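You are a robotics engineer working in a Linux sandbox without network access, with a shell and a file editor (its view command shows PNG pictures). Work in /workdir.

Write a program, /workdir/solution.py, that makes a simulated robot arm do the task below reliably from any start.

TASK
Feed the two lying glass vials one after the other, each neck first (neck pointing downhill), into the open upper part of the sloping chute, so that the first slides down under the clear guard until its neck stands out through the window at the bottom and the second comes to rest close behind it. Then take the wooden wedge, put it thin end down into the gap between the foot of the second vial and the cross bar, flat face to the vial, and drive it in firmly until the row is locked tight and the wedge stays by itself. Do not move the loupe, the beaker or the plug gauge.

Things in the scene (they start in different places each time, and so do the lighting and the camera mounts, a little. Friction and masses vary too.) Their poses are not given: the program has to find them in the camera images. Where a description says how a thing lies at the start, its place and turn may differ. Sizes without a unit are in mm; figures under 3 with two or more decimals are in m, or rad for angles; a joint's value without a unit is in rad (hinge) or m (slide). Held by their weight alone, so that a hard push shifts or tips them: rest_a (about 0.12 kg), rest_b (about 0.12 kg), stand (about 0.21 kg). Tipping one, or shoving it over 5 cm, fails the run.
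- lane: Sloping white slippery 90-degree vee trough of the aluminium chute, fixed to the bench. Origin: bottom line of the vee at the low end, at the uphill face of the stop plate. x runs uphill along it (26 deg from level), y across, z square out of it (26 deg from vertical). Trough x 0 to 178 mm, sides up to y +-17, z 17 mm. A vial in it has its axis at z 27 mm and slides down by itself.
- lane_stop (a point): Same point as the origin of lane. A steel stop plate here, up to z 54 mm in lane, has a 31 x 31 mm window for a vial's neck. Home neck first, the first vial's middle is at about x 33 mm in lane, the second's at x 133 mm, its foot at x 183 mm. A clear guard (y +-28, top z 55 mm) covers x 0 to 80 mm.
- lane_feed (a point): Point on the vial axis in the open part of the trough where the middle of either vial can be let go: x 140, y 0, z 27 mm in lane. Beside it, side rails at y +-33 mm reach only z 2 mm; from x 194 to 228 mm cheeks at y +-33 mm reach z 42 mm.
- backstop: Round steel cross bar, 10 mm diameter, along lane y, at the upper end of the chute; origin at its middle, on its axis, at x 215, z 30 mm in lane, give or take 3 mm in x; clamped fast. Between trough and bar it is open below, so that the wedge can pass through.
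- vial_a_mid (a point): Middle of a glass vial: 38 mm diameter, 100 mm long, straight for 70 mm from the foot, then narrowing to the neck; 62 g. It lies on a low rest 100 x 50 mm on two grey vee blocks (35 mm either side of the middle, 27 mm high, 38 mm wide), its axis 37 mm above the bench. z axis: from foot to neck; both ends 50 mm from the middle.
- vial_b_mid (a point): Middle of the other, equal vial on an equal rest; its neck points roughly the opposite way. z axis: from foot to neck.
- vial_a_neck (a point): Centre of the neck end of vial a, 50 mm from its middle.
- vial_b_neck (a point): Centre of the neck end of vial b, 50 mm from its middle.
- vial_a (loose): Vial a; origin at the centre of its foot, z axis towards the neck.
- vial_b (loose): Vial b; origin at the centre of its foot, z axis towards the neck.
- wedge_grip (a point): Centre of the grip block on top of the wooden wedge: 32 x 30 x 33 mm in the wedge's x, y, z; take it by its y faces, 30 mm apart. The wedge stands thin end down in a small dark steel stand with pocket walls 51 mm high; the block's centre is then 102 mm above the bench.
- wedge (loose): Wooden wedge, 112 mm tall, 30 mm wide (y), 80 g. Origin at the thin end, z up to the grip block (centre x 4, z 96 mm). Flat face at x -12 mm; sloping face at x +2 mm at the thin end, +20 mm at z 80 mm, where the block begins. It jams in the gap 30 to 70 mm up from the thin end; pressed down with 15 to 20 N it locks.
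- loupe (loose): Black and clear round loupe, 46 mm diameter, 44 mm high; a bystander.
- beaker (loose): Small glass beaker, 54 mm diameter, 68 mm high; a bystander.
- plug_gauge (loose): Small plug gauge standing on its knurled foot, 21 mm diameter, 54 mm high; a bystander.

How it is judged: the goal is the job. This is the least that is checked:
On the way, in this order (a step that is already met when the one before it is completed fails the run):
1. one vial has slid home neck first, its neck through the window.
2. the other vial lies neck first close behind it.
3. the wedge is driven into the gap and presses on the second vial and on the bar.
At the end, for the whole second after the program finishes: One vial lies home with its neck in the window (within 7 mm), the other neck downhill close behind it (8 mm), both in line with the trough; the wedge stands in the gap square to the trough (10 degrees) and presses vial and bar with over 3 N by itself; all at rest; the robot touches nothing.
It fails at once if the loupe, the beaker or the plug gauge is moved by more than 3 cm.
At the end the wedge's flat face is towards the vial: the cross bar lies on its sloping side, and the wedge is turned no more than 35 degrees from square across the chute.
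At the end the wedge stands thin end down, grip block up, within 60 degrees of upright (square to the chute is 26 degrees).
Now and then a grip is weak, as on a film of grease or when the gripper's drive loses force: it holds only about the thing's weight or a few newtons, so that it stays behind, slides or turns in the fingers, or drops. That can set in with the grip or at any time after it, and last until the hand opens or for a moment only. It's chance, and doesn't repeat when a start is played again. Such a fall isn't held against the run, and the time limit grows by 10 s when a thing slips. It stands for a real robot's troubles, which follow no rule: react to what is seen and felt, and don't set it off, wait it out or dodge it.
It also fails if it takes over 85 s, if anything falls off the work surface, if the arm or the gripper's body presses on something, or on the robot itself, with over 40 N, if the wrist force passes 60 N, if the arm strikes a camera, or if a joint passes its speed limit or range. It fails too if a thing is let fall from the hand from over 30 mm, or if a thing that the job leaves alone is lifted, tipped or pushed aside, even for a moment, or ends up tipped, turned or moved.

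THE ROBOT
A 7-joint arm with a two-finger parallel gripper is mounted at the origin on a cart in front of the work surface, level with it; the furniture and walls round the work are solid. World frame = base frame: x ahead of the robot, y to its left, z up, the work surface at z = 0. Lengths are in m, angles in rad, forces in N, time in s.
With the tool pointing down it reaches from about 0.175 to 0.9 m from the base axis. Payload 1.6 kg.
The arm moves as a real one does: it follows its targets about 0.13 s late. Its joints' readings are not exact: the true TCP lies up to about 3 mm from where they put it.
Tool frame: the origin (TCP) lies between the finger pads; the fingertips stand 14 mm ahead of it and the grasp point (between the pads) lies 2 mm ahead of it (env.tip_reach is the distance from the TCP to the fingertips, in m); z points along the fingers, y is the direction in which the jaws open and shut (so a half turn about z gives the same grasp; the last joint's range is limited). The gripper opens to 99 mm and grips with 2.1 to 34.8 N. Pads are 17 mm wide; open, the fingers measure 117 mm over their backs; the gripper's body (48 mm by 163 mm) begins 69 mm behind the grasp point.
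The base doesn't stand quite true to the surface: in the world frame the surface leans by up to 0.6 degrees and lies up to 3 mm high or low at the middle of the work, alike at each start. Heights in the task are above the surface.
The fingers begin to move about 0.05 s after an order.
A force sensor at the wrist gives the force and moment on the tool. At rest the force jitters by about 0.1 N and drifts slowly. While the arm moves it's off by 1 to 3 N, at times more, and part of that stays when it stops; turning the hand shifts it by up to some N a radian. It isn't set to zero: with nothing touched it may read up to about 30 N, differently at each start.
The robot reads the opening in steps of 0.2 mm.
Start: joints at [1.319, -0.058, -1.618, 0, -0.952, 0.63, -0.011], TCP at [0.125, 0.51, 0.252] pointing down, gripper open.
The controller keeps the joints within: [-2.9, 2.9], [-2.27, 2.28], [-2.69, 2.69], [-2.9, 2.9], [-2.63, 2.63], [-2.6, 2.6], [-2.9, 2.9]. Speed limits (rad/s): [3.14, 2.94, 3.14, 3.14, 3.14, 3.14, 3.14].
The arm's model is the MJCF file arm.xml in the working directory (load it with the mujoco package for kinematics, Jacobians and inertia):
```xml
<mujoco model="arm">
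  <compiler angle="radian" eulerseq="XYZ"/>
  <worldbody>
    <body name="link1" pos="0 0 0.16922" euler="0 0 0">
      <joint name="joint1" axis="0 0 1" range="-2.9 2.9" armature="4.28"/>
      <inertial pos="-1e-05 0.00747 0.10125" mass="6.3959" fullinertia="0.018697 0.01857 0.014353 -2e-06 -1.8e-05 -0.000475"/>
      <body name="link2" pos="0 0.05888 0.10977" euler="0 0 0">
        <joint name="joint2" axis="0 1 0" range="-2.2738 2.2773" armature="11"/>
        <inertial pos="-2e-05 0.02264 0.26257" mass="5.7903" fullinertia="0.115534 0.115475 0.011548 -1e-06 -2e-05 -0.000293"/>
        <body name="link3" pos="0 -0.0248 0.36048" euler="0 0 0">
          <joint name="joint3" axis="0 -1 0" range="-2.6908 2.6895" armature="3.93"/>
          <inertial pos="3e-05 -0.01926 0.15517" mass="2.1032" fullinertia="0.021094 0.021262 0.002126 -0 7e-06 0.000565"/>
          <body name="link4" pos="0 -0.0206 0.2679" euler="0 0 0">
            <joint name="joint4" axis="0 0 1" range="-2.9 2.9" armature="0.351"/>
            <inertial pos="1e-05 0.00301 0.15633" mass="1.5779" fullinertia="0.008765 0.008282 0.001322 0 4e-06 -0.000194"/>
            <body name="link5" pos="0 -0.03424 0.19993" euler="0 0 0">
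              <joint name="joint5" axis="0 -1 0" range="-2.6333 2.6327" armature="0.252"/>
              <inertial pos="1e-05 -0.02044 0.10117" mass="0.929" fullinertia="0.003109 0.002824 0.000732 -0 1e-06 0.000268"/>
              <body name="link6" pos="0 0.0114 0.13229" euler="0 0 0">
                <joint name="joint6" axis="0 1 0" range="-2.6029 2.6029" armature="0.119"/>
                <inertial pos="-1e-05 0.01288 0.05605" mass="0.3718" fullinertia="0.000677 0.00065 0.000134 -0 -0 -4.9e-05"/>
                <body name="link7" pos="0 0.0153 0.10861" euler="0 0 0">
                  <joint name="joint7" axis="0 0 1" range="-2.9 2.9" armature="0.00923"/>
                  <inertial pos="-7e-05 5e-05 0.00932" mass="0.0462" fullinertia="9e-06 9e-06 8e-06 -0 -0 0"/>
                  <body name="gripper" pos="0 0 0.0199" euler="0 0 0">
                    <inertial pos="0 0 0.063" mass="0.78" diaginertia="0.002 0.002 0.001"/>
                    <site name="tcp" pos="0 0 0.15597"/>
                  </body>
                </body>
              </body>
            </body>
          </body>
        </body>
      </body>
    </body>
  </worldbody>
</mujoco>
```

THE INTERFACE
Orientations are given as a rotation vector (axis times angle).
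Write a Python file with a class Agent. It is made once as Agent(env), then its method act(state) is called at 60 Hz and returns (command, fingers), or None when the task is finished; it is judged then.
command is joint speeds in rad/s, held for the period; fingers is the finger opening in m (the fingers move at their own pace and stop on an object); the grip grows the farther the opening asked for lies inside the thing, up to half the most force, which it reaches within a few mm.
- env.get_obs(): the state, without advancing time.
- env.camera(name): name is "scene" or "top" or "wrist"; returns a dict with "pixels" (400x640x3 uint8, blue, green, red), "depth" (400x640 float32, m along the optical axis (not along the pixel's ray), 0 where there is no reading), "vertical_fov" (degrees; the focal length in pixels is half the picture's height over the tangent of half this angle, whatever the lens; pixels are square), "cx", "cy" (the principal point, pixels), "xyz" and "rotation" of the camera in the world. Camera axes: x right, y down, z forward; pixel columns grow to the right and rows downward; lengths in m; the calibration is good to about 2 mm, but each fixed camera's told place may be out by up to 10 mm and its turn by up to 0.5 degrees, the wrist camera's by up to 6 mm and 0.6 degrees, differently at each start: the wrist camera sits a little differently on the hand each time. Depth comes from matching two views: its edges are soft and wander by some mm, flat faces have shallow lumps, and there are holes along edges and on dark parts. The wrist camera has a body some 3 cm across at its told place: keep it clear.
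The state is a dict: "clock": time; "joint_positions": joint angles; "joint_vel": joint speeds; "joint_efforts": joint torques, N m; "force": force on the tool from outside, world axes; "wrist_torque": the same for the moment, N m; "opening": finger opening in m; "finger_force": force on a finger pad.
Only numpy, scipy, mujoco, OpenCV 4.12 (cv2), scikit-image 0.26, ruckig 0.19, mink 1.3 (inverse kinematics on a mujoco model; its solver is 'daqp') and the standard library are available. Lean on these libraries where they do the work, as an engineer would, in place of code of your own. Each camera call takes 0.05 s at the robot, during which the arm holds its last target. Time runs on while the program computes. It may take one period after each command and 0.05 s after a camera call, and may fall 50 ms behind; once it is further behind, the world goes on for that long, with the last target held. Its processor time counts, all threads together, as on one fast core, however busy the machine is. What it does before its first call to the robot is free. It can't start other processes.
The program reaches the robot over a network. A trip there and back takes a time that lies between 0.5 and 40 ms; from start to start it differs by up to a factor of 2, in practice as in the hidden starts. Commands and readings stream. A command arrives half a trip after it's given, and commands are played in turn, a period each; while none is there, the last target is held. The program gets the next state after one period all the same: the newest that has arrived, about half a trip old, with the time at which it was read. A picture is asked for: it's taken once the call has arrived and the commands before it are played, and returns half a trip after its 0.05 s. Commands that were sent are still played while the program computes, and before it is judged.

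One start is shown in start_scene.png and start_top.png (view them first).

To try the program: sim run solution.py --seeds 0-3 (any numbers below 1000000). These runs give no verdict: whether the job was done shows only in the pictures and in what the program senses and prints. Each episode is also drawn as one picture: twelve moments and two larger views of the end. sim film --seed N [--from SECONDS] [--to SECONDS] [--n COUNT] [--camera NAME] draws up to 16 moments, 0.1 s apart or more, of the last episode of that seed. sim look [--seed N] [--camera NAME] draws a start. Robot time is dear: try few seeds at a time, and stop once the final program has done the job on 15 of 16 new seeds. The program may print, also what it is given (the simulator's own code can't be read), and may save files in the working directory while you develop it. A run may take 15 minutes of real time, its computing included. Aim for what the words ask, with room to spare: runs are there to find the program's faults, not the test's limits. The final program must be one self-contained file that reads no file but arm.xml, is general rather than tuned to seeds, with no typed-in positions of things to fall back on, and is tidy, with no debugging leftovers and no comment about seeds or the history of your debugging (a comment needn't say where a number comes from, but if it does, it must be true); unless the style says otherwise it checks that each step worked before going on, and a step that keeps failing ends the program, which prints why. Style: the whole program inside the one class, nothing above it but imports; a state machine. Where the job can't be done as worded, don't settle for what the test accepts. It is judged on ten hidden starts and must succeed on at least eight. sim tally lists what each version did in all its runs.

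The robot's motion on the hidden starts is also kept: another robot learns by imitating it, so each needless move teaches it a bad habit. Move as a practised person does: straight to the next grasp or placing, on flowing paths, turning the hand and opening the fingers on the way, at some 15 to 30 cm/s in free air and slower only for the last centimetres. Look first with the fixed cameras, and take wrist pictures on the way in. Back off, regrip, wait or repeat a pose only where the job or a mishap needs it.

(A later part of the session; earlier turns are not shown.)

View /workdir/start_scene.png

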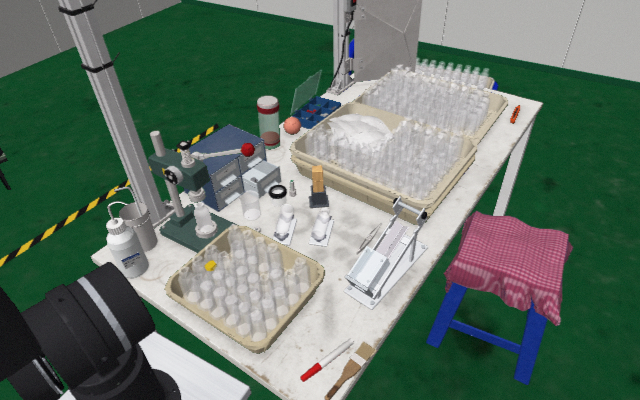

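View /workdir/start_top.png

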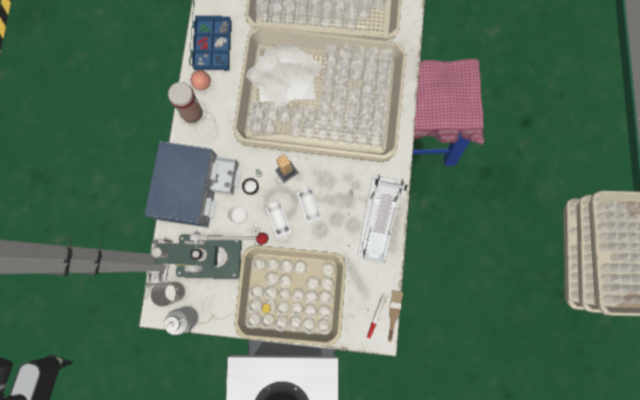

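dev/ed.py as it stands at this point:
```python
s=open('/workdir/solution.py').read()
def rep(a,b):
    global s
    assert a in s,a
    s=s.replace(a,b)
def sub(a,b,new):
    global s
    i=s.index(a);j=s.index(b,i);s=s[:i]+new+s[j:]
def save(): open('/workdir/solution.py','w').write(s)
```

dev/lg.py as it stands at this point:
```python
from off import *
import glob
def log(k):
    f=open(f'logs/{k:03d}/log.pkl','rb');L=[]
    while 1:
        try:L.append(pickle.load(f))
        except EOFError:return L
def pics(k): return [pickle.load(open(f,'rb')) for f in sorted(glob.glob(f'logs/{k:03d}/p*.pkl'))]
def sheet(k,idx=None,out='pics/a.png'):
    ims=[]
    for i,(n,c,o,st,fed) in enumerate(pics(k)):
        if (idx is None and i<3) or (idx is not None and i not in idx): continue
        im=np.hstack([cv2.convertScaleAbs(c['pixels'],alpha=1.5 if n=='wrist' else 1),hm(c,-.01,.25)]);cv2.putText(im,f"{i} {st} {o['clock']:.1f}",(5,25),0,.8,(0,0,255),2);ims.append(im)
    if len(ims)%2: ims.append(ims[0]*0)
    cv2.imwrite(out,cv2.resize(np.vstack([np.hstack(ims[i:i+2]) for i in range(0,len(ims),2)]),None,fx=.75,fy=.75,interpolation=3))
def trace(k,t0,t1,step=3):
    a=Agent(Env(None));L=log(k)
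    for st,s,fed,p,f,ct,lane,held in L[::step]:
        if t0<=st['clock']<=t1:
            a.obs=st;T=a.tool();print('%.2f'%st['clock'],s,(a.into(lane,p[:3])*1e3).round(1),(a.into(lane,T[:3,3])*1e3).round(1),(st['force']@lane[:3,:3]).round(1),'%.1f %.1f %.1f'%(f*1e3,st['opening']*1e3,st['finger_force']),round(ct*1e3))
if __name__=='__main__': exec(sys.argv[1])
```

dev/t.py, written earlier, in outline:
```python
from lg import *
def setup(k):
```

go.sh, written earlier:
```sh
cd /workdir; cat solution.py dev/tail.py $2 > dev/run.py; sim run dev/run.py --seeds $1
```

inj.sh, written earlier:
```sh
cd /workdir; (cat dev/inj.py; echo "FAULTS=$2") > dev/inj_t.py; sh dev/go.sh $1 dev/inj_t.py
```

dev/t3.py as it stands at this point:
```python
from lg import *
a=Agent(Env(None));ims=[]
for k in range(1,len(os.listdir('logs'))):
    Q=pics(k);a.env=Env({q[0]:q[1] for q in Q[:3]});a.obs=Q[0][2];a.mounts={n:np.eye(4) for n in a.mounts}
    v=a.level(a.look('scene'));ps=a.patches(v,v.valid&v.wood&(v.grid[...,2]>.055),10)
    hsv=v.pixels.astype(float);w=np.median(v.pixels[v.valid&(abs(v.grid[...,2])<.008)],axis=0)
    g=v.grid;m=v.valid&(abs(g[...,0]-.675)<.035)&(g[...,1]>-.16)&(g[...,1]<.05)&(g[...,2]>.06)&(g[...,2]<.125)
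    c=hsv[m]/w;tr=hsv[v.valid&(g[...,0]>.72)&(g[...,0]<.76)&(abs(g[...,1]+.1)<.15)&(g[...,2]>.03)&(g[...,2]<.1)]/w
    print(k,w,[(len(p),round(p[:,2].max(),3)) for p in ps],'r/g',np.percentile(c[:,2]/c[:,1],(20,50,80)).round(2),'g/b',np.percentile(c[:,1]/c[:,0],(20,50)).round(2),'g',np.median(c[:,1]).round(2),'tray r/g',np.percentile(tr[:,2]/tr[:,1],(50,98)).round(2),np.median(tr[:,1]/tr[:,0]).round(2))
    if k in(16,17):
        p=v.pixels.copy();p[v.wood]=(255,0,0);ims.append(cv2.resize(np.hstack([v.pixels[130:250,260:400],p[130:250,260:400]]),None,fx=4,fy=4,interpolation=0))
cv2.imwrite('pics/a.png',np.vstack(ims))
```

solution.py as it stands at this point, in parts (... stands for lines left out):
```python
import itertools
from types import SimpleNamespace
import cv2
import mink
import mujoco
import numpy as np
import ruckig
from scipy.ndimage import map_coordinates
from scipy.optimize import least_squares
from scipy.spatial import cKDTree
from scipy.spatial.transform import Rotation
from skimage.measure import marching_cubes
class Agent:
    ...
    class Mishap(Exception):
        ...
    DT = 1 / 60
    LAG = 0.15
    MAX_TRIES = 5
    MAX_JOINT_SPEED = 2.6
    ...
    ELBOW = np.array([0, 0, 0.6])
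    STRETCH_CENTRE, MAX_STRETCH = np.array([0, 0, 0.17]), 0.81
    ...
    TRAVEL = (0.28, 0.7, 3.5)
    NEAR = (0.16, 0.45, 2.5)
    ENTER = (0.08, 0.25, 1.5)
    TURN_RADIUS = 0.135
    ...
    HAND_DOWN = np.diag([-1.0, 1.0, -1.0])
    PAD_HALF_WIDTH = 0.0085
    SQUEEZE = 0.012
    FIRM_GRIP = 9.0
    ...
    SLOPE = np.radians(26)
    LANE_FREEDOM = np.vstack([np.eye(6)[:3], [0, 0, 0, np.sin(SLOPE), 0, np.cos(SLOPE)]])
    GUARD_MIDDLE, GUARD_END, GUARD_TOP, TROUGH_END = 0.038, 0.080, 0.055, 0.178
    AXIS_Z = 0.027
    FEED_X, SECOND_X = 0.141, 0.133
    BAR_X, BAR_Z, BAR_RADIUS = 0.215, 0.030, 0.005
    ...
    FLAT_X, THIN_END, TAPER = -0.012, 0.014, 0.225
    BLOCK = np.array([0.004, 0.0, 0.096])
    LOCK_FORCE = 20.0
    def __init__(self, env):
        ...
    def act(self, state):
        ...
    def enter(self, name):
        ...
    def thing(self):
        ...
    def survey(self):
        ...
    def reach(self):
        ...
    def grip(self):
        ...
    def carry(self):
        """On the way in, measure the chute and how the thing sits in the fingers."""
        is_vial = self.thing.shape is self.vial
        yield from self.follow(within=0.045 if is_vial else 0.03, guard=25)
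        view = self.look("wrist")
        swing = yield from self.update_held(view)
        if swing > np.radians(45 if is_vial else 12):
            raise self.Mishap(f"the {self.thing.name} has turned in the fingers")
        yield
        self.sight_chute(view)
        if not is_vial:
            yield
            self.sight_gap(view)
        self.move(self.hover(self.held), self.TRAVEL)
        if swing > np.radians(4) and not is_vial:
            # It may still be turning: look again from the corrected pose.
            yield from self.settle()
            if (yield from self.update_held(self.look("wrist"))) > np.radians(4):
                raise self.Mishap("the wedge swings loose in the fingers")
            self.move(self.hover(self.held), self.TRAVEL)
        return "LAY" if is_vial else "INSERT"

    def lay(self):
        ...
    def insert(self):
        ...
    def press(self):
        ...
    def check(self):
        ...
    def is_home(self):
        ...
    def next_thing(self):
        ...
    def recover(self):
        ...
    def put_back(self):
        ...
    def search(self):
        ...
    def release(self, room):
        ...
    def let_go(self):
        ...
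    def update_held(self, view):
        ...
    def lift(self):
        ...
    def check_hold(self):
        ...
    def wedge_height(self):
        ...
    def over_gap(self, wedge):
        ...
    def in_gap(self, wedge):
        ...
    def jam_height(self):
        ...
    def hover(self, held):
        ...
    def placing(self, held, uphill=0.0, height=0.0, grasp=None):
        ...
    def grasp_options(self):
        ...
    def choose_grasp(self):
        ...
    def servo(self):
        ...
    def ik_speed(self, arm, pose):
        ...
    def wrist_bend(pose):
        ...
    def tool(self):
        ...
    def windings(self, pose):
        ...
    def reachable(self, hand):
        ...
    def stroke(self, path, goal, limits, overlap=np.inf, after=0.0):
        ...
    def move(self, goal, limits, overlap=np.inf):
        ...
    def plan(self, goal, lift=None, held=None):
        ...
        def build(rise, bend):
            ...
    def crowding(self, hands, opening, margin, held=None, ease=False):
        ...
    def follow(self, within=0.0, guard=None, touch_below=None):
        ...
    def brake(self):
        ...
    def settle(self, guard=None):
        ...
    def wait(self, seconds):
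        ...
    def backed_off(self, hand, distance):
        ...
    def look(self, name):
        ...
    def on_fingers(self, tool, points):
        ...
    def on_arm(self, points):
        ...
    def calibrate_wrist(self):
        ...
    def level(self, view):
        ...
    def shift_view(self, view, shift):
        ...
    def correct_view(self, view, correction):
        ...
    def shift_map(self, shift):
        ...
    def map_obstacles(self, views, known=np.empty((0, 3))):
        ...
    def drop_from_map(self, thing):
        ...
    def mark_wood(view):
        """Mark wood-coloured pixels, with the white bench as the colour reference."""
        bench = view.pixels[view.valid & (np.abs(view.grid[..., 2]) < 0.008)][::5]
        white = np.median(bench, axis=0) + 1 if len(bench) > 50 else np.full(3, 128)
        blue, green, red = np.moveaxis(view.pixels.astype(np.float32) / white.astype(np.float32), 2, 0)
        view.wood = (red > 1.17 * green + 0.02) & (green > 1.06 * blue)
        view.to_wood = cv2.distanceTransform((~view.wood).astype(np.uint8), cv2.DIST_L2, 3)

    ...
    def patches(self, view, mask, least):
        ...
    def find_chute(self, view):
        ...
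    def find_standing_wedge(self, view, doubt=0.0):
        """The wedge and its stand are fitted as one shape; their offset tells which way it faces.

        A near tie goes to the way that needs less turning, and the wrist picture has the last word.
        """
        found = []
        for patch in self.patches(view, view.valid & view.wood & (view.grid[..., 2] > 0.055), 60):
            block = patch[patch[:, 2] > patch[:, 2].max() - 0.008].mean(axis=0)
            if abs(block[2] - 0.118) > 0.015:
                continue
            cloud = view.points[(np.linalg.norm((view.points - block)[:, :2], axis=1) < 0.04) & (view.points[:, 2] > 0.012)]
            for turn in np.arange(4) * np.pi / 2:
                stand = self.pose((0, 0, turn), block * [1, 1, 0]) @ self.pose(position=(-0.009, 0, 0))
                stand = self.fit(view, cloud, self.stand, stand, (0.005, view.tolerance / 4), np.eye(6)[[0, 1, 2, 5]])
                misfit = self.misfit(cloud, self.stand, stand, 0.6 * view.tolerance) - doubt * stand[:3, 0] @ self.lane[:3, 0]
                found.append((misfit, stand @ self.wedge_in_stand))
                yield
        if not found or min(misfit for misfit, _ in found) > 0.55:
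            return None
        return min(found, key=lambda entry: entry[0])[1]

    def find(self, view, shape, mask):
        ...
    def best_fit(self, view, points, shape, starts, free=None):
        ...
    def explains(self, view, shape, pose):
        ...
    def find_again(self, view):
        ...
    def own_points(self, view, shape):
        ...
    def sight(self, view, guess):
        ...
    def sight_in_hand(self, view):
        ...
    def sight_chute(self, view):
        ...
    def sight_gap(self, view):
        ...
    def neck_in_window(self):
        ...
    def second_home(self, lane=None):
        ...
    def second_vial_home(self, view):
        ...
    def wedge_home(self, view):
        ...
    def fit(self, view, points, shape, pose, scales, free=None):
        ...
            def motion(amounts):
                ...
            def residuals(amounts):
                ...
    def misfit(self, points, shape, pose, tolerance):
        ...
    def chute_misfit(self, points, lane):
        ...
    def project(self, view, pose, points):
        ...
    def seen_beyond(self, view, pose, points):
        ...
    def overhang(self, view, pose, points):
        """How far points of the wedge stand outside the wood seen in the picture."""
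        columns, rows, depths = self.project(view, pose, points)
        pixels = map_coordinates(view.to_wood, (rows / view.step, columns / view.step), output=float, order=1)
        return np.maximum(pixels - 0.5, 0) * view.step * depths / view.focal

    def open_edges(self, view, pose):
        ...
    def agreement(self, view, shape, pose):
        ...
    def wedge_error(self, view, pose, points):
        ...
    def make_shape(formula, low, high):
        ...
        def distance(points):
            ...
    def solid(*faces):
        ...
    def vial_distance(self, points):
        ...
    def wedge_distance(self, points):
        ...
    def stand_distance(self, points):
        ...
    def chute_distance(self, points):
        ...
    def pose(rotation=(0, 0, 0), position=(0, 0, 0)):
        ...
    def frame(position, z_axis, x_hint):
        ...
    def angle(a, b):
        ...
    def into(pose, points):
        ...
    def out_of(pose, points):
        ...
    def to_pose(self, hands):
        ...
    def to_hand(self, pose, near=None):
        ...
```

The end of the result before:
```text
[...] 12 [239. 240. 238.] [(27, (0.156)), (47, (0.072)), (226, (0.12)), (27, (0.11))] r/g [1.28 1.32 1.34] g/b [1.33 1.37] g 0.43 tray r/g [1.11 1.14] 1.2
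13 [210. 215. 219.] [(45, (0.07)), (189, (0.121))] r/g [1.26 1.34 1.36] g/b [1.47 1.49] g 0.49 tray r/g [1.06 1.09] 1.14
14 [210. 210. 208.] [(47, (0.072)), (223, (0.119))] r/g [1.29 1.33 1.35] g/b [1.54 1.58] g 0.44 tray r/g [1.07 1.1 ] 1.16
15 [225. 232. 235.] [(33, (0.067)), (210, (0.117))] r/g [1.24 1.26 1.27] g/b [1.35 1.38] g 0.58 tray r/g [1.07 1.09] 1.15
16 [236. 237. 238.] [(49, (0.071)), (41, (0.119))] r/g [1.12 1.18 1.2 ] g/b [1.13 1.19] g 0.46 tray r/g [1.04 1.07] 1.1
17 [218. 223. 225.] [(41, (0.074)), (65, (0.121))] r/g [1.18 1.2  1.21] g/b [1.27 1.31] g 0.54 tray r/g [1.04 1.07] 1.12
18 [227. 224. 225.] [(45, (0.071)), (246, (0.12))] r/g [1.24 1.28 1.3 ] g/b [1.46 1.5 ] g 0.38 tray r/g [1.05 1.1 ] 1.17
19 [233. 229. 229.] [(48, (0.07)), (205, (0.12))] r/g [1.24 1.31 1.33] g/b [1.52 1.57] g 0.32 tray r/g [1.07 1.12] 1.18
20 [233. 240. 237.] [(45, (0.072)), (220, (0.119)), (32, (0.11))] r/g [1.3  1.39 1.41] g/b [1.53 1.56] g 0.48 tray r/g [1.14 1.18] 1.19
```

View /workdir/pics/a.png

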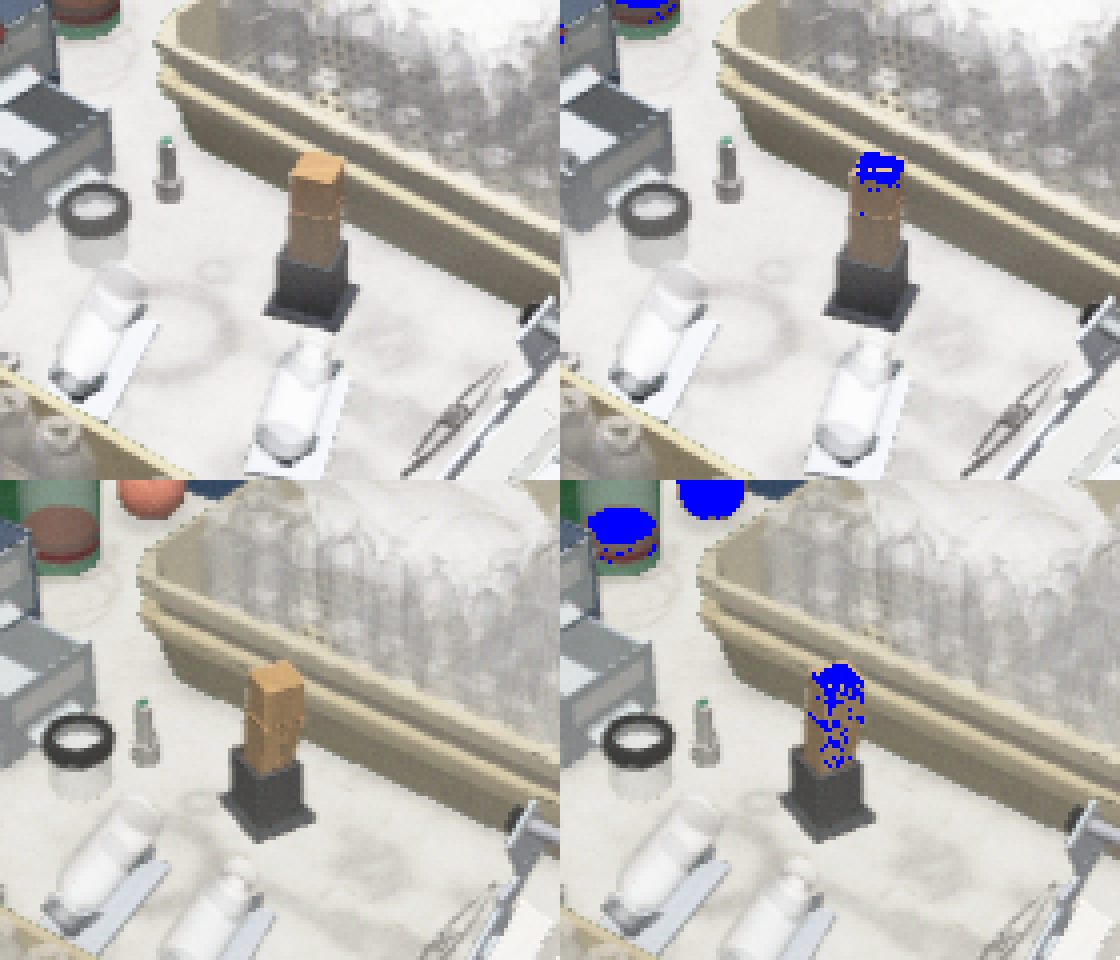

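```bash
cd /workdir/dev; cat > e9.py <<'E'
from ed import *
sub('        """Mark wood-coloured','        view.to_wood','''        """Mark wood-coloured pixels.

        The white bench is the colour reference. Saturation differs from camera to camera, so the
        reddest wood in the picture sets the level that parts the wedge from the beige trays.
        """
        bench = view.pixels[view.valid & (np.abs(view.grid[..., 2]) < 0.008)][::5]
        white = np.median(bench, axis=0) + 1 if len(bench) > 50 else np.full(3, 128)
        blue, green, red = np.moveaxis(view.pixels.astype(np.float32) / white.astype(np.float32), 2, 0)
        redness = (red - green) / (green + 0.05)
        brown = (green > 1.04 * blue) & (red - green < 2.2 * (green - blue))
        reddest = np.sort(redness[brown & view.valid & (view.grid[..., 2] > 0.015)])[-120:]
        view.wood = brown & (redness > np.clip(0.55 * reddest[:1].sum(), 0.07, 0.18))
''')
rep('''            if abs(block[2] - 0.118) > 0.015:
                continue''','''            if abs(block[2] - 0.118) > 0.015 or np.ptp(patch[:, :2], axis=0).max() > 0.08:
                continue''')
rep("(view.grid[..., 2] > 0.055), 60)","(view.grid[..., 2] > 0.055), 40)")
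save()
E
python e9.py; cd ..; cat > dev/t3.py <<'E'
from lg import *
a=Agent(Env(None));ims=[];W=[]
for k in range(1,len(os.listdir('logs'))):
    Q=pics(k);a.env=Env({q[0]:q[1] for q in Q[:3]});a.obs=Q[0][2];a.mounts={n:np.eye(4) for n in a.mounts}
    a.calibrate_wrist();v=a.level(a.look('scene'));a.lane=a.find_chute(v);p,n=run(a.find_standing_wedge(v,.07))
    print(k,n,None if p is None else (p[:3,3],az(p[:3,0])))
    q=v.pixels.copy();q[v.wood]=(255,0,0);ims.append(cv2.resize(q[130:250,270:390],None,fx=1.6,fy=1.6,interpolation=0))
    for n,c,o,st,fed in Q:
        if n=='wrist' and fed==2 and st in('REACH','CARRY') and k in(1,2,3,4,5,6,13,14,15,17,18,19,20):
            a.env.d={n:c};a.obs=o;v=a.look(n);q=cv2.convertScaleAbs(v.pixels,alpha=1.5);q[v.wood]=q[v.wood]//2+np.uint8([127,0,0]);W.append(q)
pad=lambda L,n:np.vstack([np.hstack((L+[L[0]*0]*n)[i:i+n]) for i in range(0,len(L),n)])
cv2.imwrite('pics/a.png',np.vstack([pad(ims,10),pad(W,6)]))
E
python dev/t3.py | sed 's/np.float64//g'
```

View /workdir/pics/a.png

```text
1 4 (array([ 0.6804, -0.0166,  0.0046]), ((12.1), (-3.0)))
2 4 (array([0.6825, 0.0034, 0.0049]), ((-11.0), (-3.0)))
3 4 (array([ 0.6748, -0.0932,  0.0063]), ((-1.9), (-3.0)))
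4 4 (array([ 0.6657, -0.041 ,  0.0044]), ((12.8), (-3.0)))
5 4 (array([ 0.6802, -0.0736,  0.0033]), ((-0.7), (-3.0)))
6 4 (array([ 0.6749, -0.0917,  0.0046]), ((-3.8), (-3.0)))
7 8 (array([ 0.6672, -0.0484,  0.006 ]), ((-9.3), (-3.0)))
8 4 (array([ 0.6663, -0.1222,  0.0039]), ((-4.1), (-3.0)))
9 4 (array([ 0.6855, -0.0453,  0.0054]), ((-16.2), (-3.0)))
10 8 (array([ 0.6672, -0.0484,  0.006 ]), ((-9.3), (-3.0)))
11 4 (array([ 0.6663, -0.1222,  0.0039]), ((-4.1), (-3.0)))
12 4 (array([ 0.6855, -0.0453,  0.0054]), ((-16.2), (-3.0)))
13 4 (array([ 0.6739, -0.1093,  0.0063]), ((17.0), (-3.0)))
14 8 (array([ 0.6689, -0.0666,  0.0044]), ((12.4), (-3.0)))
15 4 (array([0.656 , 0.0209, 0.0032]), ((-22.6), (-3.0)))
16 4 (array([ 0.6733, -0.0584,  0.0041]), ((12.1), (-3.0)))
17 8 (array([ 0.678 , -0.0139,  0.0064]), ((-26.7), (-3.0)))
18 4 (array([ 0.6857, -0.055 ,  0.0046]), ((-15.4), (-3.0)))
19 4 (array([0.6629, 0.003 , 0.0044]), ((-6.0), (-3.0)))
20 4 (array([ 0.6847, -0.0784,  0.0041]), ((9.7), (-3.0)))
```

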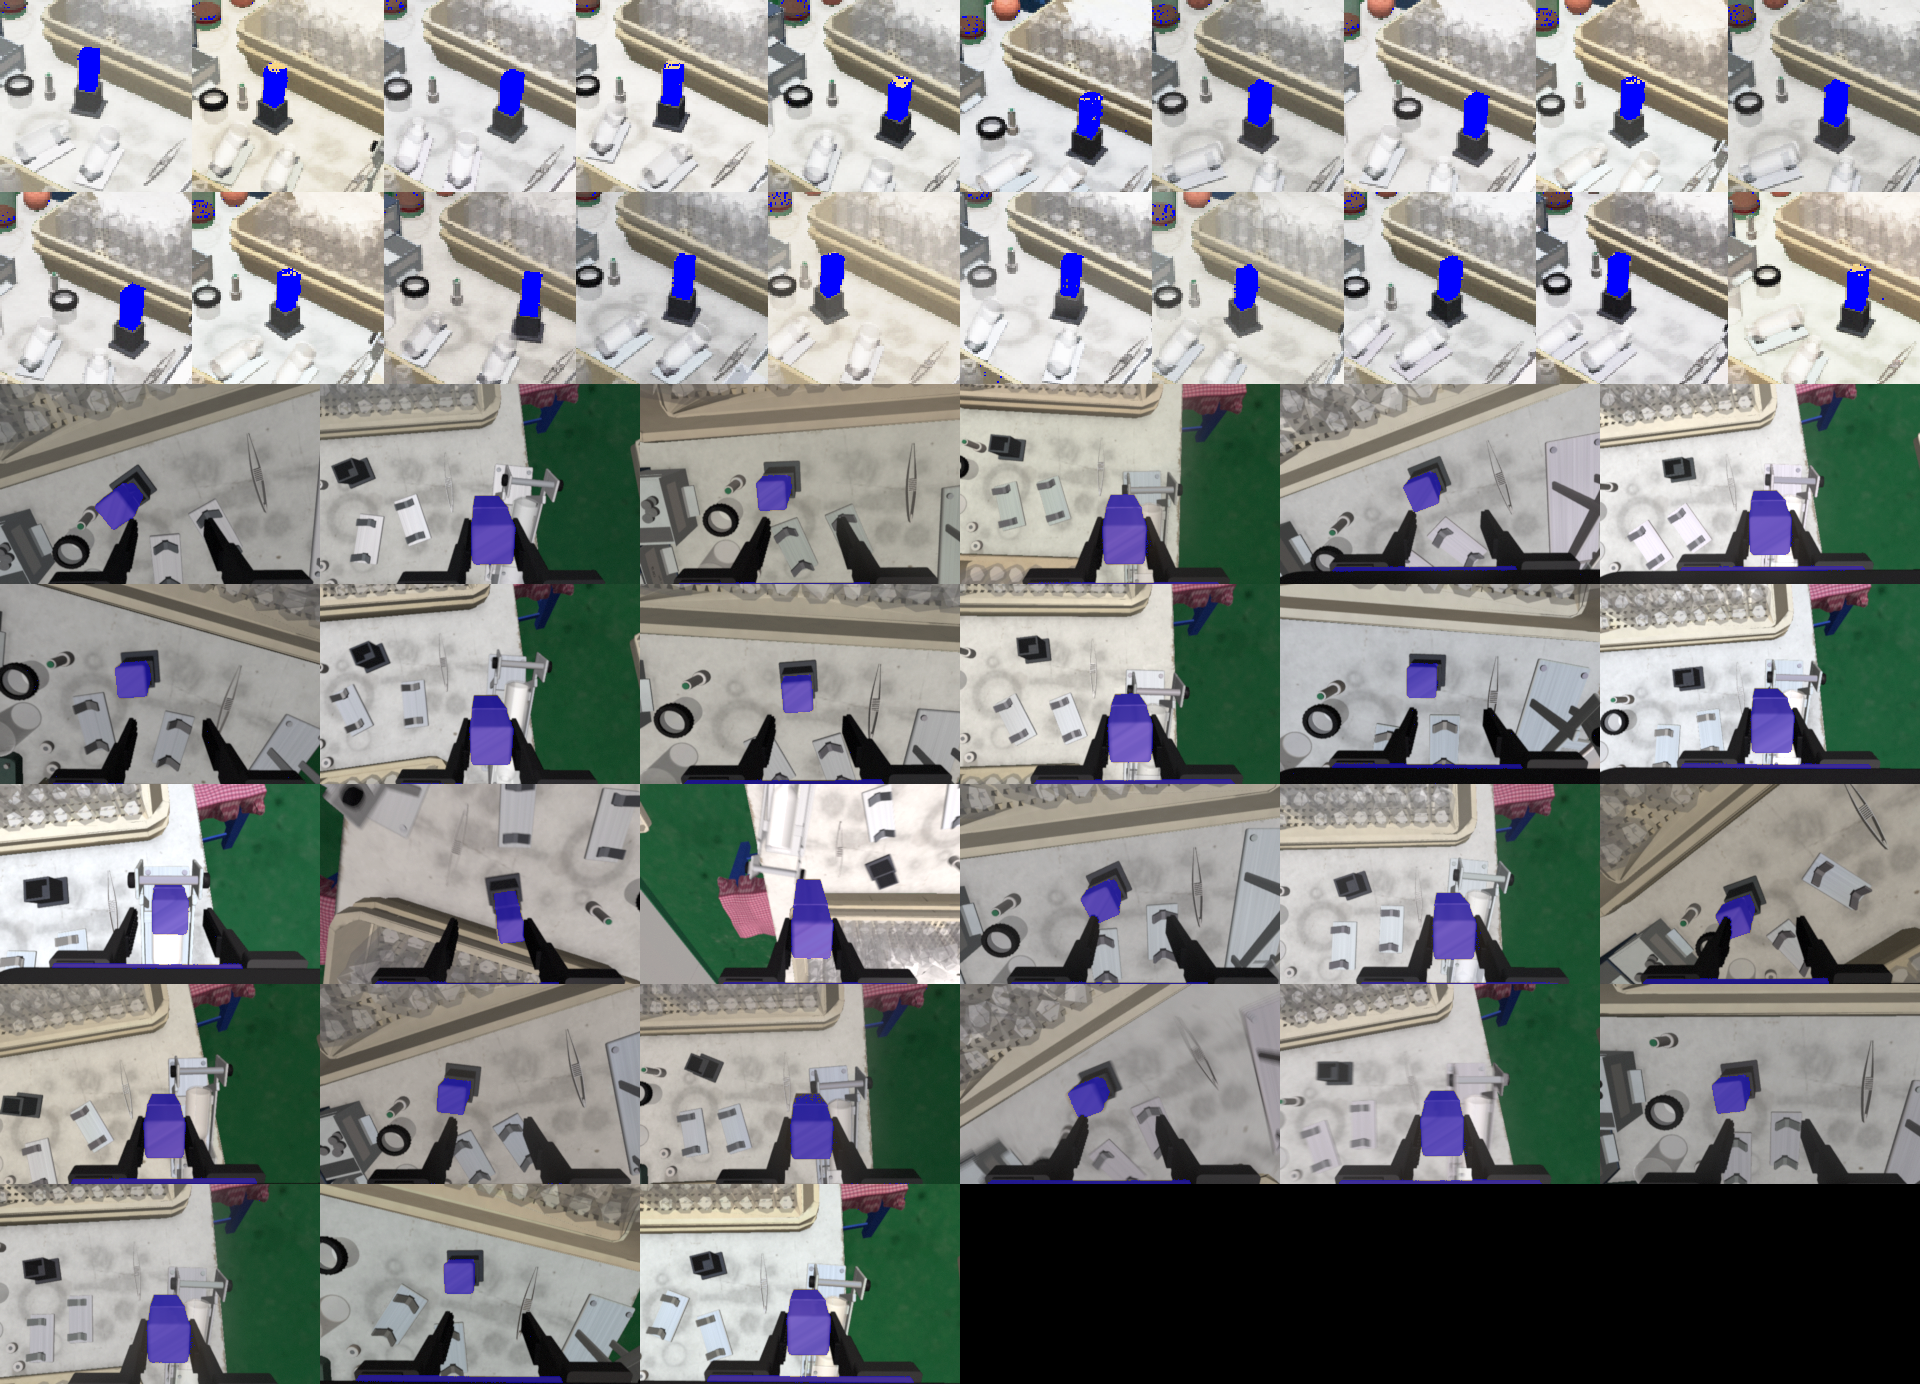

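```bash
cd /workdir/dev; cat > e10.py <<'E'
from ed import *
sub("            block = patch[patch[:, 2] >","            for turn in np.arange(4) * np.pi / 2:\n                stand",'''            if np.ptp(patch[:, :2], axis=0).max() > 0.08:
                continue
            column = view.points[np.linalg.norm((view.points - patch.mean(axis=0))[:, :2], axis=1) < 0.025]
            column = np.concatenate([patch, column[column[:, 2] < 0.14]])
            block = column[column[:, 2] > column[:, 2].max() - 0.008].mean(axis=0)
            if abs(block[2] - 0.118) > 0.015:
                continue
            cloud = view.points[(np.linalg.norm((view.points - block)[:, :2], axis=1) < 0.04) & (view.points[:, 2] > 0.012)]
''')
rep("has turned in the fingers","no longer sits right in the fingers")
save()
E
python e10.py; cd ..; python dev/t3.py | sed 's/np.float64//g' | awk '{print $1,$2,$(NF-1)}' | tr '\n' ';'; cd dev
cat > fake.py <<'E'

_Log2 = Agent
class Agent(_Log2):
    def update_held(s,v):
        r=yield from super().update_held(v)
        done=s.__dict__.setdefault('faked',set())
        if s.fed in (1,2) and s.fed not in done: done.add(s.fed); return 1.0
        return r
E
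sh go.sh 12 dev/fake.py;  sh inj.sh 6 "[(2,'CARRY',0.9,20,0.0001)]"; sh inj.sh 7 "[(2,'CARRY',1.0,0.15,0.005)]"
```

```text
1 4 ((12.1),;2 4 ((-10.7),;3 4 ((-1.9),;4 4 ((13.2),;5 4 ((-0.9),;6 4 ((-4.2),;7 8 ((-9.3),;8 4 ((-4.1),;9 4 ((-16.1),;10 8 ((-9.3),;11 4 ((-4.1),;12 4 ((-16.1),;13 4 ((17.0),;14 8 ((12.4),;15 4 ((-22.6),;16 4 ((12.1),;17 8 ((-26.7),;18 4 ((-15.4),;19 4 ((-6.0),;20 4 ((9.8),;seed 12: ran (54.98 s, 0.11 s of it while the program computed)
  peaks (forces smoothed over 0.04 s; joint_speed as a share of its limit): {'wrist_N': 19.28, 'joint_speed': 0.75}
  printed:
    logs/021
    3.96 sight d [ -1.9 -10.2   2.8] ag 0.79 turn -2.81 -0.25 0
    7.18 inhand [-1.1  0.   1.2] [ 0.   0.1 -0. ] ag 0.89 ff 17.4
    7.27 chute d [ 5.5  0.9 -3.8] [-0.1  0.  -0.2]
    10.32 sight d [ 3.9  2.  -0.7] ag 0.94 turn 0.27 -0.25 40
    13.28 inhand [0.2 0.  1.5] [ 0.   0.1 -0. ] ag 0.89 ff 17.4
    13.3 s, CARRY: the vial no longer sits right in the fingers
    13.70 PUT_BACK
    15.60 inhand [-0. -0. -0.] [-0.  0. -0.] ag 0.89 ff 17.4
    17.21 SEARCH
    18.29 sight d [ 0.7  0.3 -0.3] ag 0.96 turn 0.27 -0.25 40
    18.29 find wrist (array([0.545 , 0.0305, 0.0357]), array([-0.9669, -0.2523, -0.0387]), array([-0.0371, -0.0111,  0.9993]))
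    19.26 sight d [ 0.1  0.6 -0.7] ag 0.86 turn 0.26 -0.25 12
    24.27 inhand [ 0.2 -0.   2.1] [0.  0.4 0. ] ag 0.77 ff 17.4
    24.29 chute d [-0.3  0.9 -0.8] [-0.  0. -0.]
    27.37 sight d [ 3.2 -0.9 -2.7] ag 0.76 turn 0.21 -0.25 0
    29.0 s, CARRY: the wedge slipped out of the fingers
    29.62 SEARCH
    30.50 sight none
    30.63 sight d [ 2.2  1.  -0.3] ag 0.46 turn 0.21 -0.25 0
    30.63 find wrist (array([ 0.6786, -0.056 ,  0.0048]), array([0.0348, 0.0004, 0.9994]), array([ 0.9859,  0.1635, -0.0344]))
    31.38 sight d [-2.2  1.3  0.2] ag 0.84 turn 0.16 -0.25 0
    33.0 s, CARRY: the wedge slipped out of the fingers
    33.63 SEARCH
    34.52 sight none
    34.65 sight d [ 0.8  2.1 -0.1] ag 0.49 turn 0.16 -0.25 0
    34.65 find wrist (array([ 0.6773, -0.055 ,  0.005 ]), array([0.0514, 0.001 , 0.9987]), array([ 0.9833,  0.1746, -0.0508]))
    35.39 sight d [-0.8  1.5 -0. ] ag 0.79 turn 0.18 -0.25 0
    38.34 inhand [ 0.8 -0.   0.9] [ 0.   0.3 -0. ] ag 0.89 ff 17.4
    38.3 s, CARRY: the wedge no longer sits right in the fingers
    38.76 PUT_BACK
    40.79 inhand [-0.   0.   0.1] [ 0.  -0.2 -0. ] ag 0.92 ff 17.4
    41.6 s, PUT_BACK: the hand met something on its way
    42.21 SEARCH
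    43.29 sight none
    43.42 sight d [-2.5  0.8 -0. ] ag 0.57 turn 0.18 -0.25 0
    43.42 find wrist (array([ 0.6739, -0.0562,  0.0051]), array([0.0923, 0.0235, 0.9955]), array([ 0.9682,  0.2314, -0.0952]))
    45.69 sight d [ 1.9 -2.3  0.6] ag 0.52 turn -2.91 -3.40 18
    50.38 inhand [-1.9  0.   0.8] [-0.  -0.2 -0. ] ag 0.82 ff 17.4
    50.45 chute d [-1.1 -2.3  1.6] [ 0. -0.  0.]
    50.47 gap 181.8->181.8 211.0 jam -15.1
    53.7 s, PRESS: the hand went down but the wedge did not take the force
    Giving up: 5 tries at this step failed, the last because the hand went down but the wedge did not take the force.
    53.67 FAILED
seed 12 drawn, picture: /workdir/pics/film_31_12.png
1 run
seed 6: ran (36.13 s, 0.13 s of it while the program computed)
  peaks (forces smoothed over 0.04 s; joint_speed as a share of its limit): {'wrist_N': 20.73, 'joint_speed': 0.74}
  printed:
    logs/022
    4.12 sight d [3.9 3.2 1.8] ag 0.84 turn -2.87 -0.19 0
    7.34 inhand [-1.9  0.   1.2] [-0.  -0.3 -0. ] ag 0.93 ff 17.4
    7.42 chute d [-2.  -1.1 -1.4] [-0.1 -0.  -0.2]
    10.43 sight d [ 0.5 -3.3  1.5] ag 0.86 turn -0.57 -0.19 40
    13.18 inhand [0.6 0.  1.1] [0. 0. 0.] ag 0.91 ff 17.4
    13.26 chute d [ 0.8  0.1 -0. ] [0.1 0.  0.3]
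    16.22 sight none
    16.2 s, REACH: the wedge is not where it was seen
    16.88 SEARCH
    17.80 sight none
    17.93 sight d [-6.2 -1.3 -5.1] ag 0.78 turn -0.16 -0.19 0
    17.93 find wrist (array([ 0.6652, -0.0603,  0.0052]), array([ 0.0556, -0.0016,  0.9984]), array([ 0.9907, -0.1242, -0.0554]))
    18.62 sight d [-0.2  1.   0.4] ag 0.64 turn -0.12 -0.19 8
    23.88 inhand [ 0.9 -0.   0.8] [-0. -0.  0.] ag 0.76 ff 9.1
    23.89 chute d [-0.5 -1.1  1.1] [ 0.2 -0.   0.4]
    23.91 gap 181.1->181.1 216.6 jam -42.9
    27.2 s, PRESS: the hand went down but the wedge did not take the force
    27.81 SEARCH
    28.88 sight d [10.4 -1.5 -6.5] ag 0.79 turn -0.12 -0.19 8
    28.88 find wrist (array([ 0.6276, -0.2929,  0.0806]), array([-0.4333,  0.0611,  0.8992]), array([-0.8808,  0.1827, -0.4368]))
    29.54 sight d [-6.1  1.1 -3.3] ag 0.68 turn -0.19 -3.32 10
    29.5 s, REACH: the wedge lies the other way round
    30.14 SEARCH
    31.12 sight d [  4.7  -0.3 -10.1] ag 0.74 turn -0.19 -3.32 10
    31.12 find wrist (array([ 0.6219, -0.2917,  0.0771]), array([-0.437 ,  0.0648,  0.8971]), array([ 0.879 , -0.1809,  0.4412]))
    31.56 sight d [ 0.3  1.7 -0. ] ag 0.72 turn -0.19 -0.18 4
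    33.74 pressed h -49.2 [-0.8  0.  19.6]
    34.76 wedge True [192.    4.5 -49.1] [ 2.4 -0.3 -0.7] ag 0.64
    34.76 DONE
seed 6 drawn, picture: /workdir/pics/film_32_6.png
1 run
seed 7: ran (26.89 s, 0.29 s of it while the program computed)
  peaks (forces smoothed over 0.04 s; joint_speed as a share of its limit): {'wrist_N': 1.54, 'joint_speed': 0.74}
  printed:
    logs/023
    4.03 sight d [-1.4 -0.1  0.8] ag 0.88 turn -2.78 -0.21 0
    7.18 inhand [-2.2 -0.   1.8] [ 0.   0.1 -0. ] ag 0.91 ff 8.0
    7.26 chute d [ 3.9 -1.3 -1.2] [-0.5  0.  -1. ]
    10.25 sight d [2.1 0.1 0.6] ag 0.90 turn 0.29 -0.23 0
    13.09 inhand [-0.6 -0.   0.8] [-0.   0.1  0. ] ag 0.89 ff 17.4
    13.17 chute d [-0.8 -0.1 -0.2] [0.1 0.  0.3]
    16.18 sight d [-3.3 -1.4 -0.2] ag 0.77 turn -0.07 -0.23 0
    18.6 s, CARRY: the wedge slipped out of the fingers
    19.22 SEARCH
    20.10 sight none
    20.10 sight none
    20.10 sight none
    20.30 find wrist (array([ 0.6321, -0.1464,  0.0139]), array([ 0.0187,  0.9998, -0.0121]), array([ 0.9998, -0.0187,  0.001 ]))
    20.3 s, REACH: there is no free grasp on the wedge
    20.95 SEARCH
    21.83 sight none
    21.83 sight none
    22.13 sight d [-1.3  1.2 -0.3] ag 0.55 turn -0.07 -0.23 0
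    22.13 find wrist (array([ 0.6308, -0.1453,  0.0136]), array([ 0.0465,  0.9989, -0.0063]), array([ 0.9987, -0.0467, -0.0227]))
    22.1 s, REACH: there is no free grasp on the wedge
    22.73 SEARCH
    23.62 sight none
    23.62 sight none
    23.88 sight d [-0.1 -0.6 -0.5] ag 0.49 turn -0.07 -0.23 0
    23.88 find wrist (array([ 0.6306, -0.1458,  0.0131]), array([ 0.0543,  0.9985, -0.0015]), array([ 0.9981, -0.0543, -0.0304]))
    23.9 s, REACH: there is no free grasp on the wedge
    24.48 SEARCH
    25.36 sight none
    25.36 sight none
    25.58 sight d [ 0.1 -0.   0.5] ag 0.59 turn -0.07 -0.23 0
    25.58 find wrist (array([ 0.6307, -0.1459,  0.0136]), array([ 0.043 ,  0.999 , -0.0087]), array([ 0.9988, -0.0432, -0.0225]))
    25.6 s, REACH: there is no free grasp on the wedge
    Giving up: 5 tries at this step failed, the last because there is no free grasp on the wedge.
    25.58 FAILED
seed 7 drawn, picture: /workdir/pics/film_33_7.png
1 run
```

```bash
cd /workdir; python dev/lg.py "trace(21,28.3,29.1,3);print();trace(21,32.4,33.1,3);print();trace(21,51.8,53.8,8);print([(i,q[3],round(q[2]['clock'],1)) for i,q in enumerate(pics(21))]);print([(i,q[3],round(q[2]['clock'],1)) for i,q in enumerate(pics(22))])"
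cat > dev/t4.py <<'E'
from t import *
a,view,Q=setup(22);w=a.todo[2];a.todo=[w]
v=view(9);om=a.misfit
def m(*r):
    x=om(*r);print('  mis %.2f'%x,len(r[0]),az(r[2][:3,0]),r[2][:3,3]);return x
a.misfit=m
p,n=run(a.find_standing_wedge(v));print(p);pts=a.own_points(v,a.wedge)
if p is not None: p=a.fit(v,pts,a.wedge,p,(.002,.001));print(a.agreement(v,a.wedge,p),a.explains(v,a.wedge,p))
sheet(22,[9,10,13,14,15,16])
E
python dev/t4.py | sed 's/np.float64//g'
```

View /workdir/pics/a.png

```text
28.32 GRIP [226.7 256.3 -26.4] [227.4 256.5 -25.4] [-0.5 10.3 -2. ] 18.0 54.0 0.0 1
28.37 GRIP [226.7 256.3 -26.4] [227.6 256.5 -25.7] [-0.5 10.2 -1.8] 18.0 53.0 0.0 0
28.42 GRIP [226.7 256.3 -26.4] [227.7 256.5 -25.8] [-0.5 10.5 -1.9] 18.0 44.8 0.0 0
28.47 GRIP [226.7 256.3 -26.4] [227.8 256.5 -25.8] [-0.6 10.3 -1.9] 18.0 33.4 0.0 0
28.52 CARRY [226.8 256.3 -26.3] [227.8 256.5 -25.8] [-0.8 10.4 -1.6] 18.0 30.0 17.4 0
28.57 CARRY [227.  256.3 -25.9] [227.8 256.5 -25.8] [-0.7 10.4 -1.7] 18.0 30.0 17.4 0
28.62 CARRY [227.7 256.4 -24.7] [227.8 256.5 -25.8] [-0.6 10.5 -1.7] 18.0 30.0 17.4 1
28.67 CARRY [229.  256.4 -22.3] [227.8 256.5 -25.8] [-0.7 10.5 -1.6] 18.0 30.0 17.4 0
28.72 CARRY [231.2 256.5 -18.5] [227.8 256.5 -25.5] [-1.3 10.8 -3.2] 18.0 30.0 7.8 0
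28.77 CARRY [234.1 256.7 -13.1] [227.9 256.4 -24.3] [-0.5 10.9 -2.6] 18.0 30.0 6.2 1
28.82 CARRY [238.  256.9  -6.3] [228.8 256.3 -21.8] [-1.2 10.2 -3.5] 18.0 30.0 6.0 2
28.87 CARRY [242.7 257.2   2.1] [230.9 256.4 -17.9] [-1.6 10.6 -2.9] 18.0 30.0 6.0 0
28.92 CARRY [248.1 257.5  12. ] [234.1 256.5 -12.5] [-1.4 10.4 -2.9] 18.0 30.0 6.0 1
28.97 CARRY [254.2 257.8  22.9] [238.2 256.6  -5.5] [-0.7 10.3 -2.7] 18.0 29.4 5.7 2
29.02 RECOVER [260.7 258.   34.6] [243.1 256.7   2.8] [-0.6  9.9 -1.8] 18.0 22.0 0.0 0
29.07 RECOVER [266.4 257.8  45.4] [248.7 256.9  12.5] [-0.  10.3 -2.7] 18.0 19.4 0.0 0

32.40 GRIP [225.8 257.7 -26. ] [226.8 257.8 -25.3] [-0.5 10.6 -2. ] 18.0 51.0 0.0 0
32.45 GRIP [225.8 257.7 -26. ] [226.9 257.8 -25.3] [-0.6 10.3 -2.1] 18.0 41.2 0.0 1
32.50 CARRY [225.8 257.7 -26. ] [227.  257.8 -25.4] [-1.1 10.4 -2.3] 18.0 30.0 18.7 0
32.55 CARRY [225.9 257.7 -25.8] [227.  257.8 -25.4] [-0.6 10.5 -2. ] 18.0 30.0 17.4 0
32.60 CARRY [226.3 257.7 -25.2] [227.  257.8 -25.4] [-0.4 10.6 -1.6] 18.0 30.0 17.4 0
32.65 CARRY [227.1 257.7 -23.6] [227.  257.8 -25.4] [-0.4 10.5 -1.4] 18.0 30.0 17.4 1
32.70 CARRY [228.7 257.8 -20.8] [227.  257.7 -25.4] [-0.8 10.7 -2.3] 18.0 30.0 4.1 0
32.75 CARRY [231.1 257.9 -16.4] [227.  257.7 -25. ] [-1.4 10.8 -2.7] 18.0 30.0 1.7 0
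32.80 CARRY [234.3 258.  -10.6] [227.3 257.6 -23.5] [-1.3  9.9 -2.4] 18.0 30.0 1.5 0
32.85 CARRY [238.4 258.1  -3.2] [228.5 257.6 -20.7] [-0.8 10.8 -3. ] 18.0 30.0 1.5 0
32.90 CARRY [243.3 258.3   5.8] [230.7 257.6 -16.4] [-1.7 10.1 -2.8] 18.0 30.0 1.5 0
32.95 CARRY [249.  258.6  16. ] [234.1 257.7 -10.5] [-1.7 10.8 -2.2] 18.0 30.0 1.5 0
33.00 CARRY [255.2 258.8  27.3] [238.4 257.8  -3. ] [-1.5 11.2 -1.6] 18.0 27.6 0.0 0
33.05 RECOVER [261.5 258.8  39. ] [243.6 258.    6. ] [-1.5  9.8 -1.7] 18.0 21.4 0.0 0
33.10 RECOVER [266.8 258.3  49.2] [249.5 258.3  16.4] [-0.3 10.4 -1.6] 18.0 19.2 0.0 0

51.92 PRESS [193.9   0.   94.2] [194.5   0.2  95.9] [ 1.8  9.7 -2.2] 18.0 30.0 17.4 1
52.05 PRESS [194.    0.   92.3] [194.9  -0.3  95.6] [ 0.3  9.7 -2.2] 18.0 30.0 17.4 0
52.18 PRESS [193.9   0.   90.5] [194.8  -0.4  93.7] [ 0.8  9.4 -2.6] 18.0 30.0 17.4 1
52.32 PRESS [194.    0.1  88.6] [194.7  -0.3  91.5] [ 1.4  9.7 -2.5] 18.0 30.0 17.4 0
52.45 PRESS [194.1   0.   86.7] [194.7  -0.3  89.5] [ 1.5  9.3 -2.5] 18.0 30.0 17.4 0
52.58 PRESS [194.3   0.1  84.9] [194.7  -0.2  87.6] [ 1.3  9.8 -2.1] 18.0 30.0 17.4 0
52.72 PRESS [194.4   0.1  83. ] [194.6  -0.2  85.6] [ 2.   9.4 -2.2] 18.0 30.0 17.4 1
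52.85 PRESS [194.6   0.1  81.1] [194.6  -0.1  83.6] [ 1.2  9.6 -1.1] 18.0 30.0 17.4 0
52.98 PRESS [194.4   0.1  79.3] [194.7  -0.1  81.7] [-2.4  9.9  1.5] 18.0 30.0 17.4 1
53.12 PRESS [193.9   0.1  77.4] [194.8  -0.1  80. ] [-3.3  9.9  4. ] 18.0 30.0 17.4 1
53.25 PRESS [193.2   0.2  75.5] [195.1  -0.   78.8] [-5.4 10.1  6.7] 18.0 30.0 17.4 0
53.38 PRESS [192.3   0.2  73.8] [195.   -0.2  77.4] [-7.1 10.4  9.8] 18.0 30.0 17.4 1
53.52 PRESS [191.3   0.3  72.4] [194.7  -0.3  76.1] [-6.6  9.9 12.9] 18.0 30.0 17.4 0
53.65 PRESS [190.4   0.3  71.4] [194.3  -0.4  75.2] [-5.7  9.4 13.9] 18.0 30.0 17.4 0
[(0, 'SURVEY', 0.0), (1, 'SURVEY', 0.0), (2, 'SURVEY', 0.0), (3, 'REACH', 4.0), (4, 'CARRY', 7.2), (5, 'CHECK', 8.9), (6, 'REACH', 10.3), (7, 'CARRY', 13.3), (8, 'PUT_BACK', 15.6), (9, 'SEARCH', 18.3), (10, 'SEARCH', 18.3), (11, 'REACH', 19.3), (12, 'CARRY', 24.1), (13, 'CHECK', 25.8), (14, 'REACH', 27.2), (15, 'SEARCH', 30.5), (16, 'REACH', 31.2), (17, 'SEARCH', 34.5), (18, 'REACH', 35.3), (19, 'CARRY', 38.3), (20, 'PUT_BACK', 40.8), (21, 'SEARCH', 43.3), (22, 'REACH', 45.6), (23, 'CARRY', 50.4)]
[(0, 'SURVEY', 0.0), (1, 'SURVEY', 0.0), (2, 'SURVEY', 0.0), (3, 'REACH', 4.1), (4, 'CARRY', 7.3), (5, 'CHECK', 9.0), (6, 'REACH', 10.4), (7, 'CARRY', 13.2), (8, 'CHECK', 14.9), (9, 'REACH', 16.2), (10, 'SEARCH', 17.8), (11, 'REACH', 18.5), (12, 'CARRY', 23.7), (13, 'SEARCH', 28.8), (14, 'REACH', 29.4), (15, 'SEARCH', 31.0), (16, 'REACH', 31.5), (17, 'CHECK', 34.8)]
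None
```

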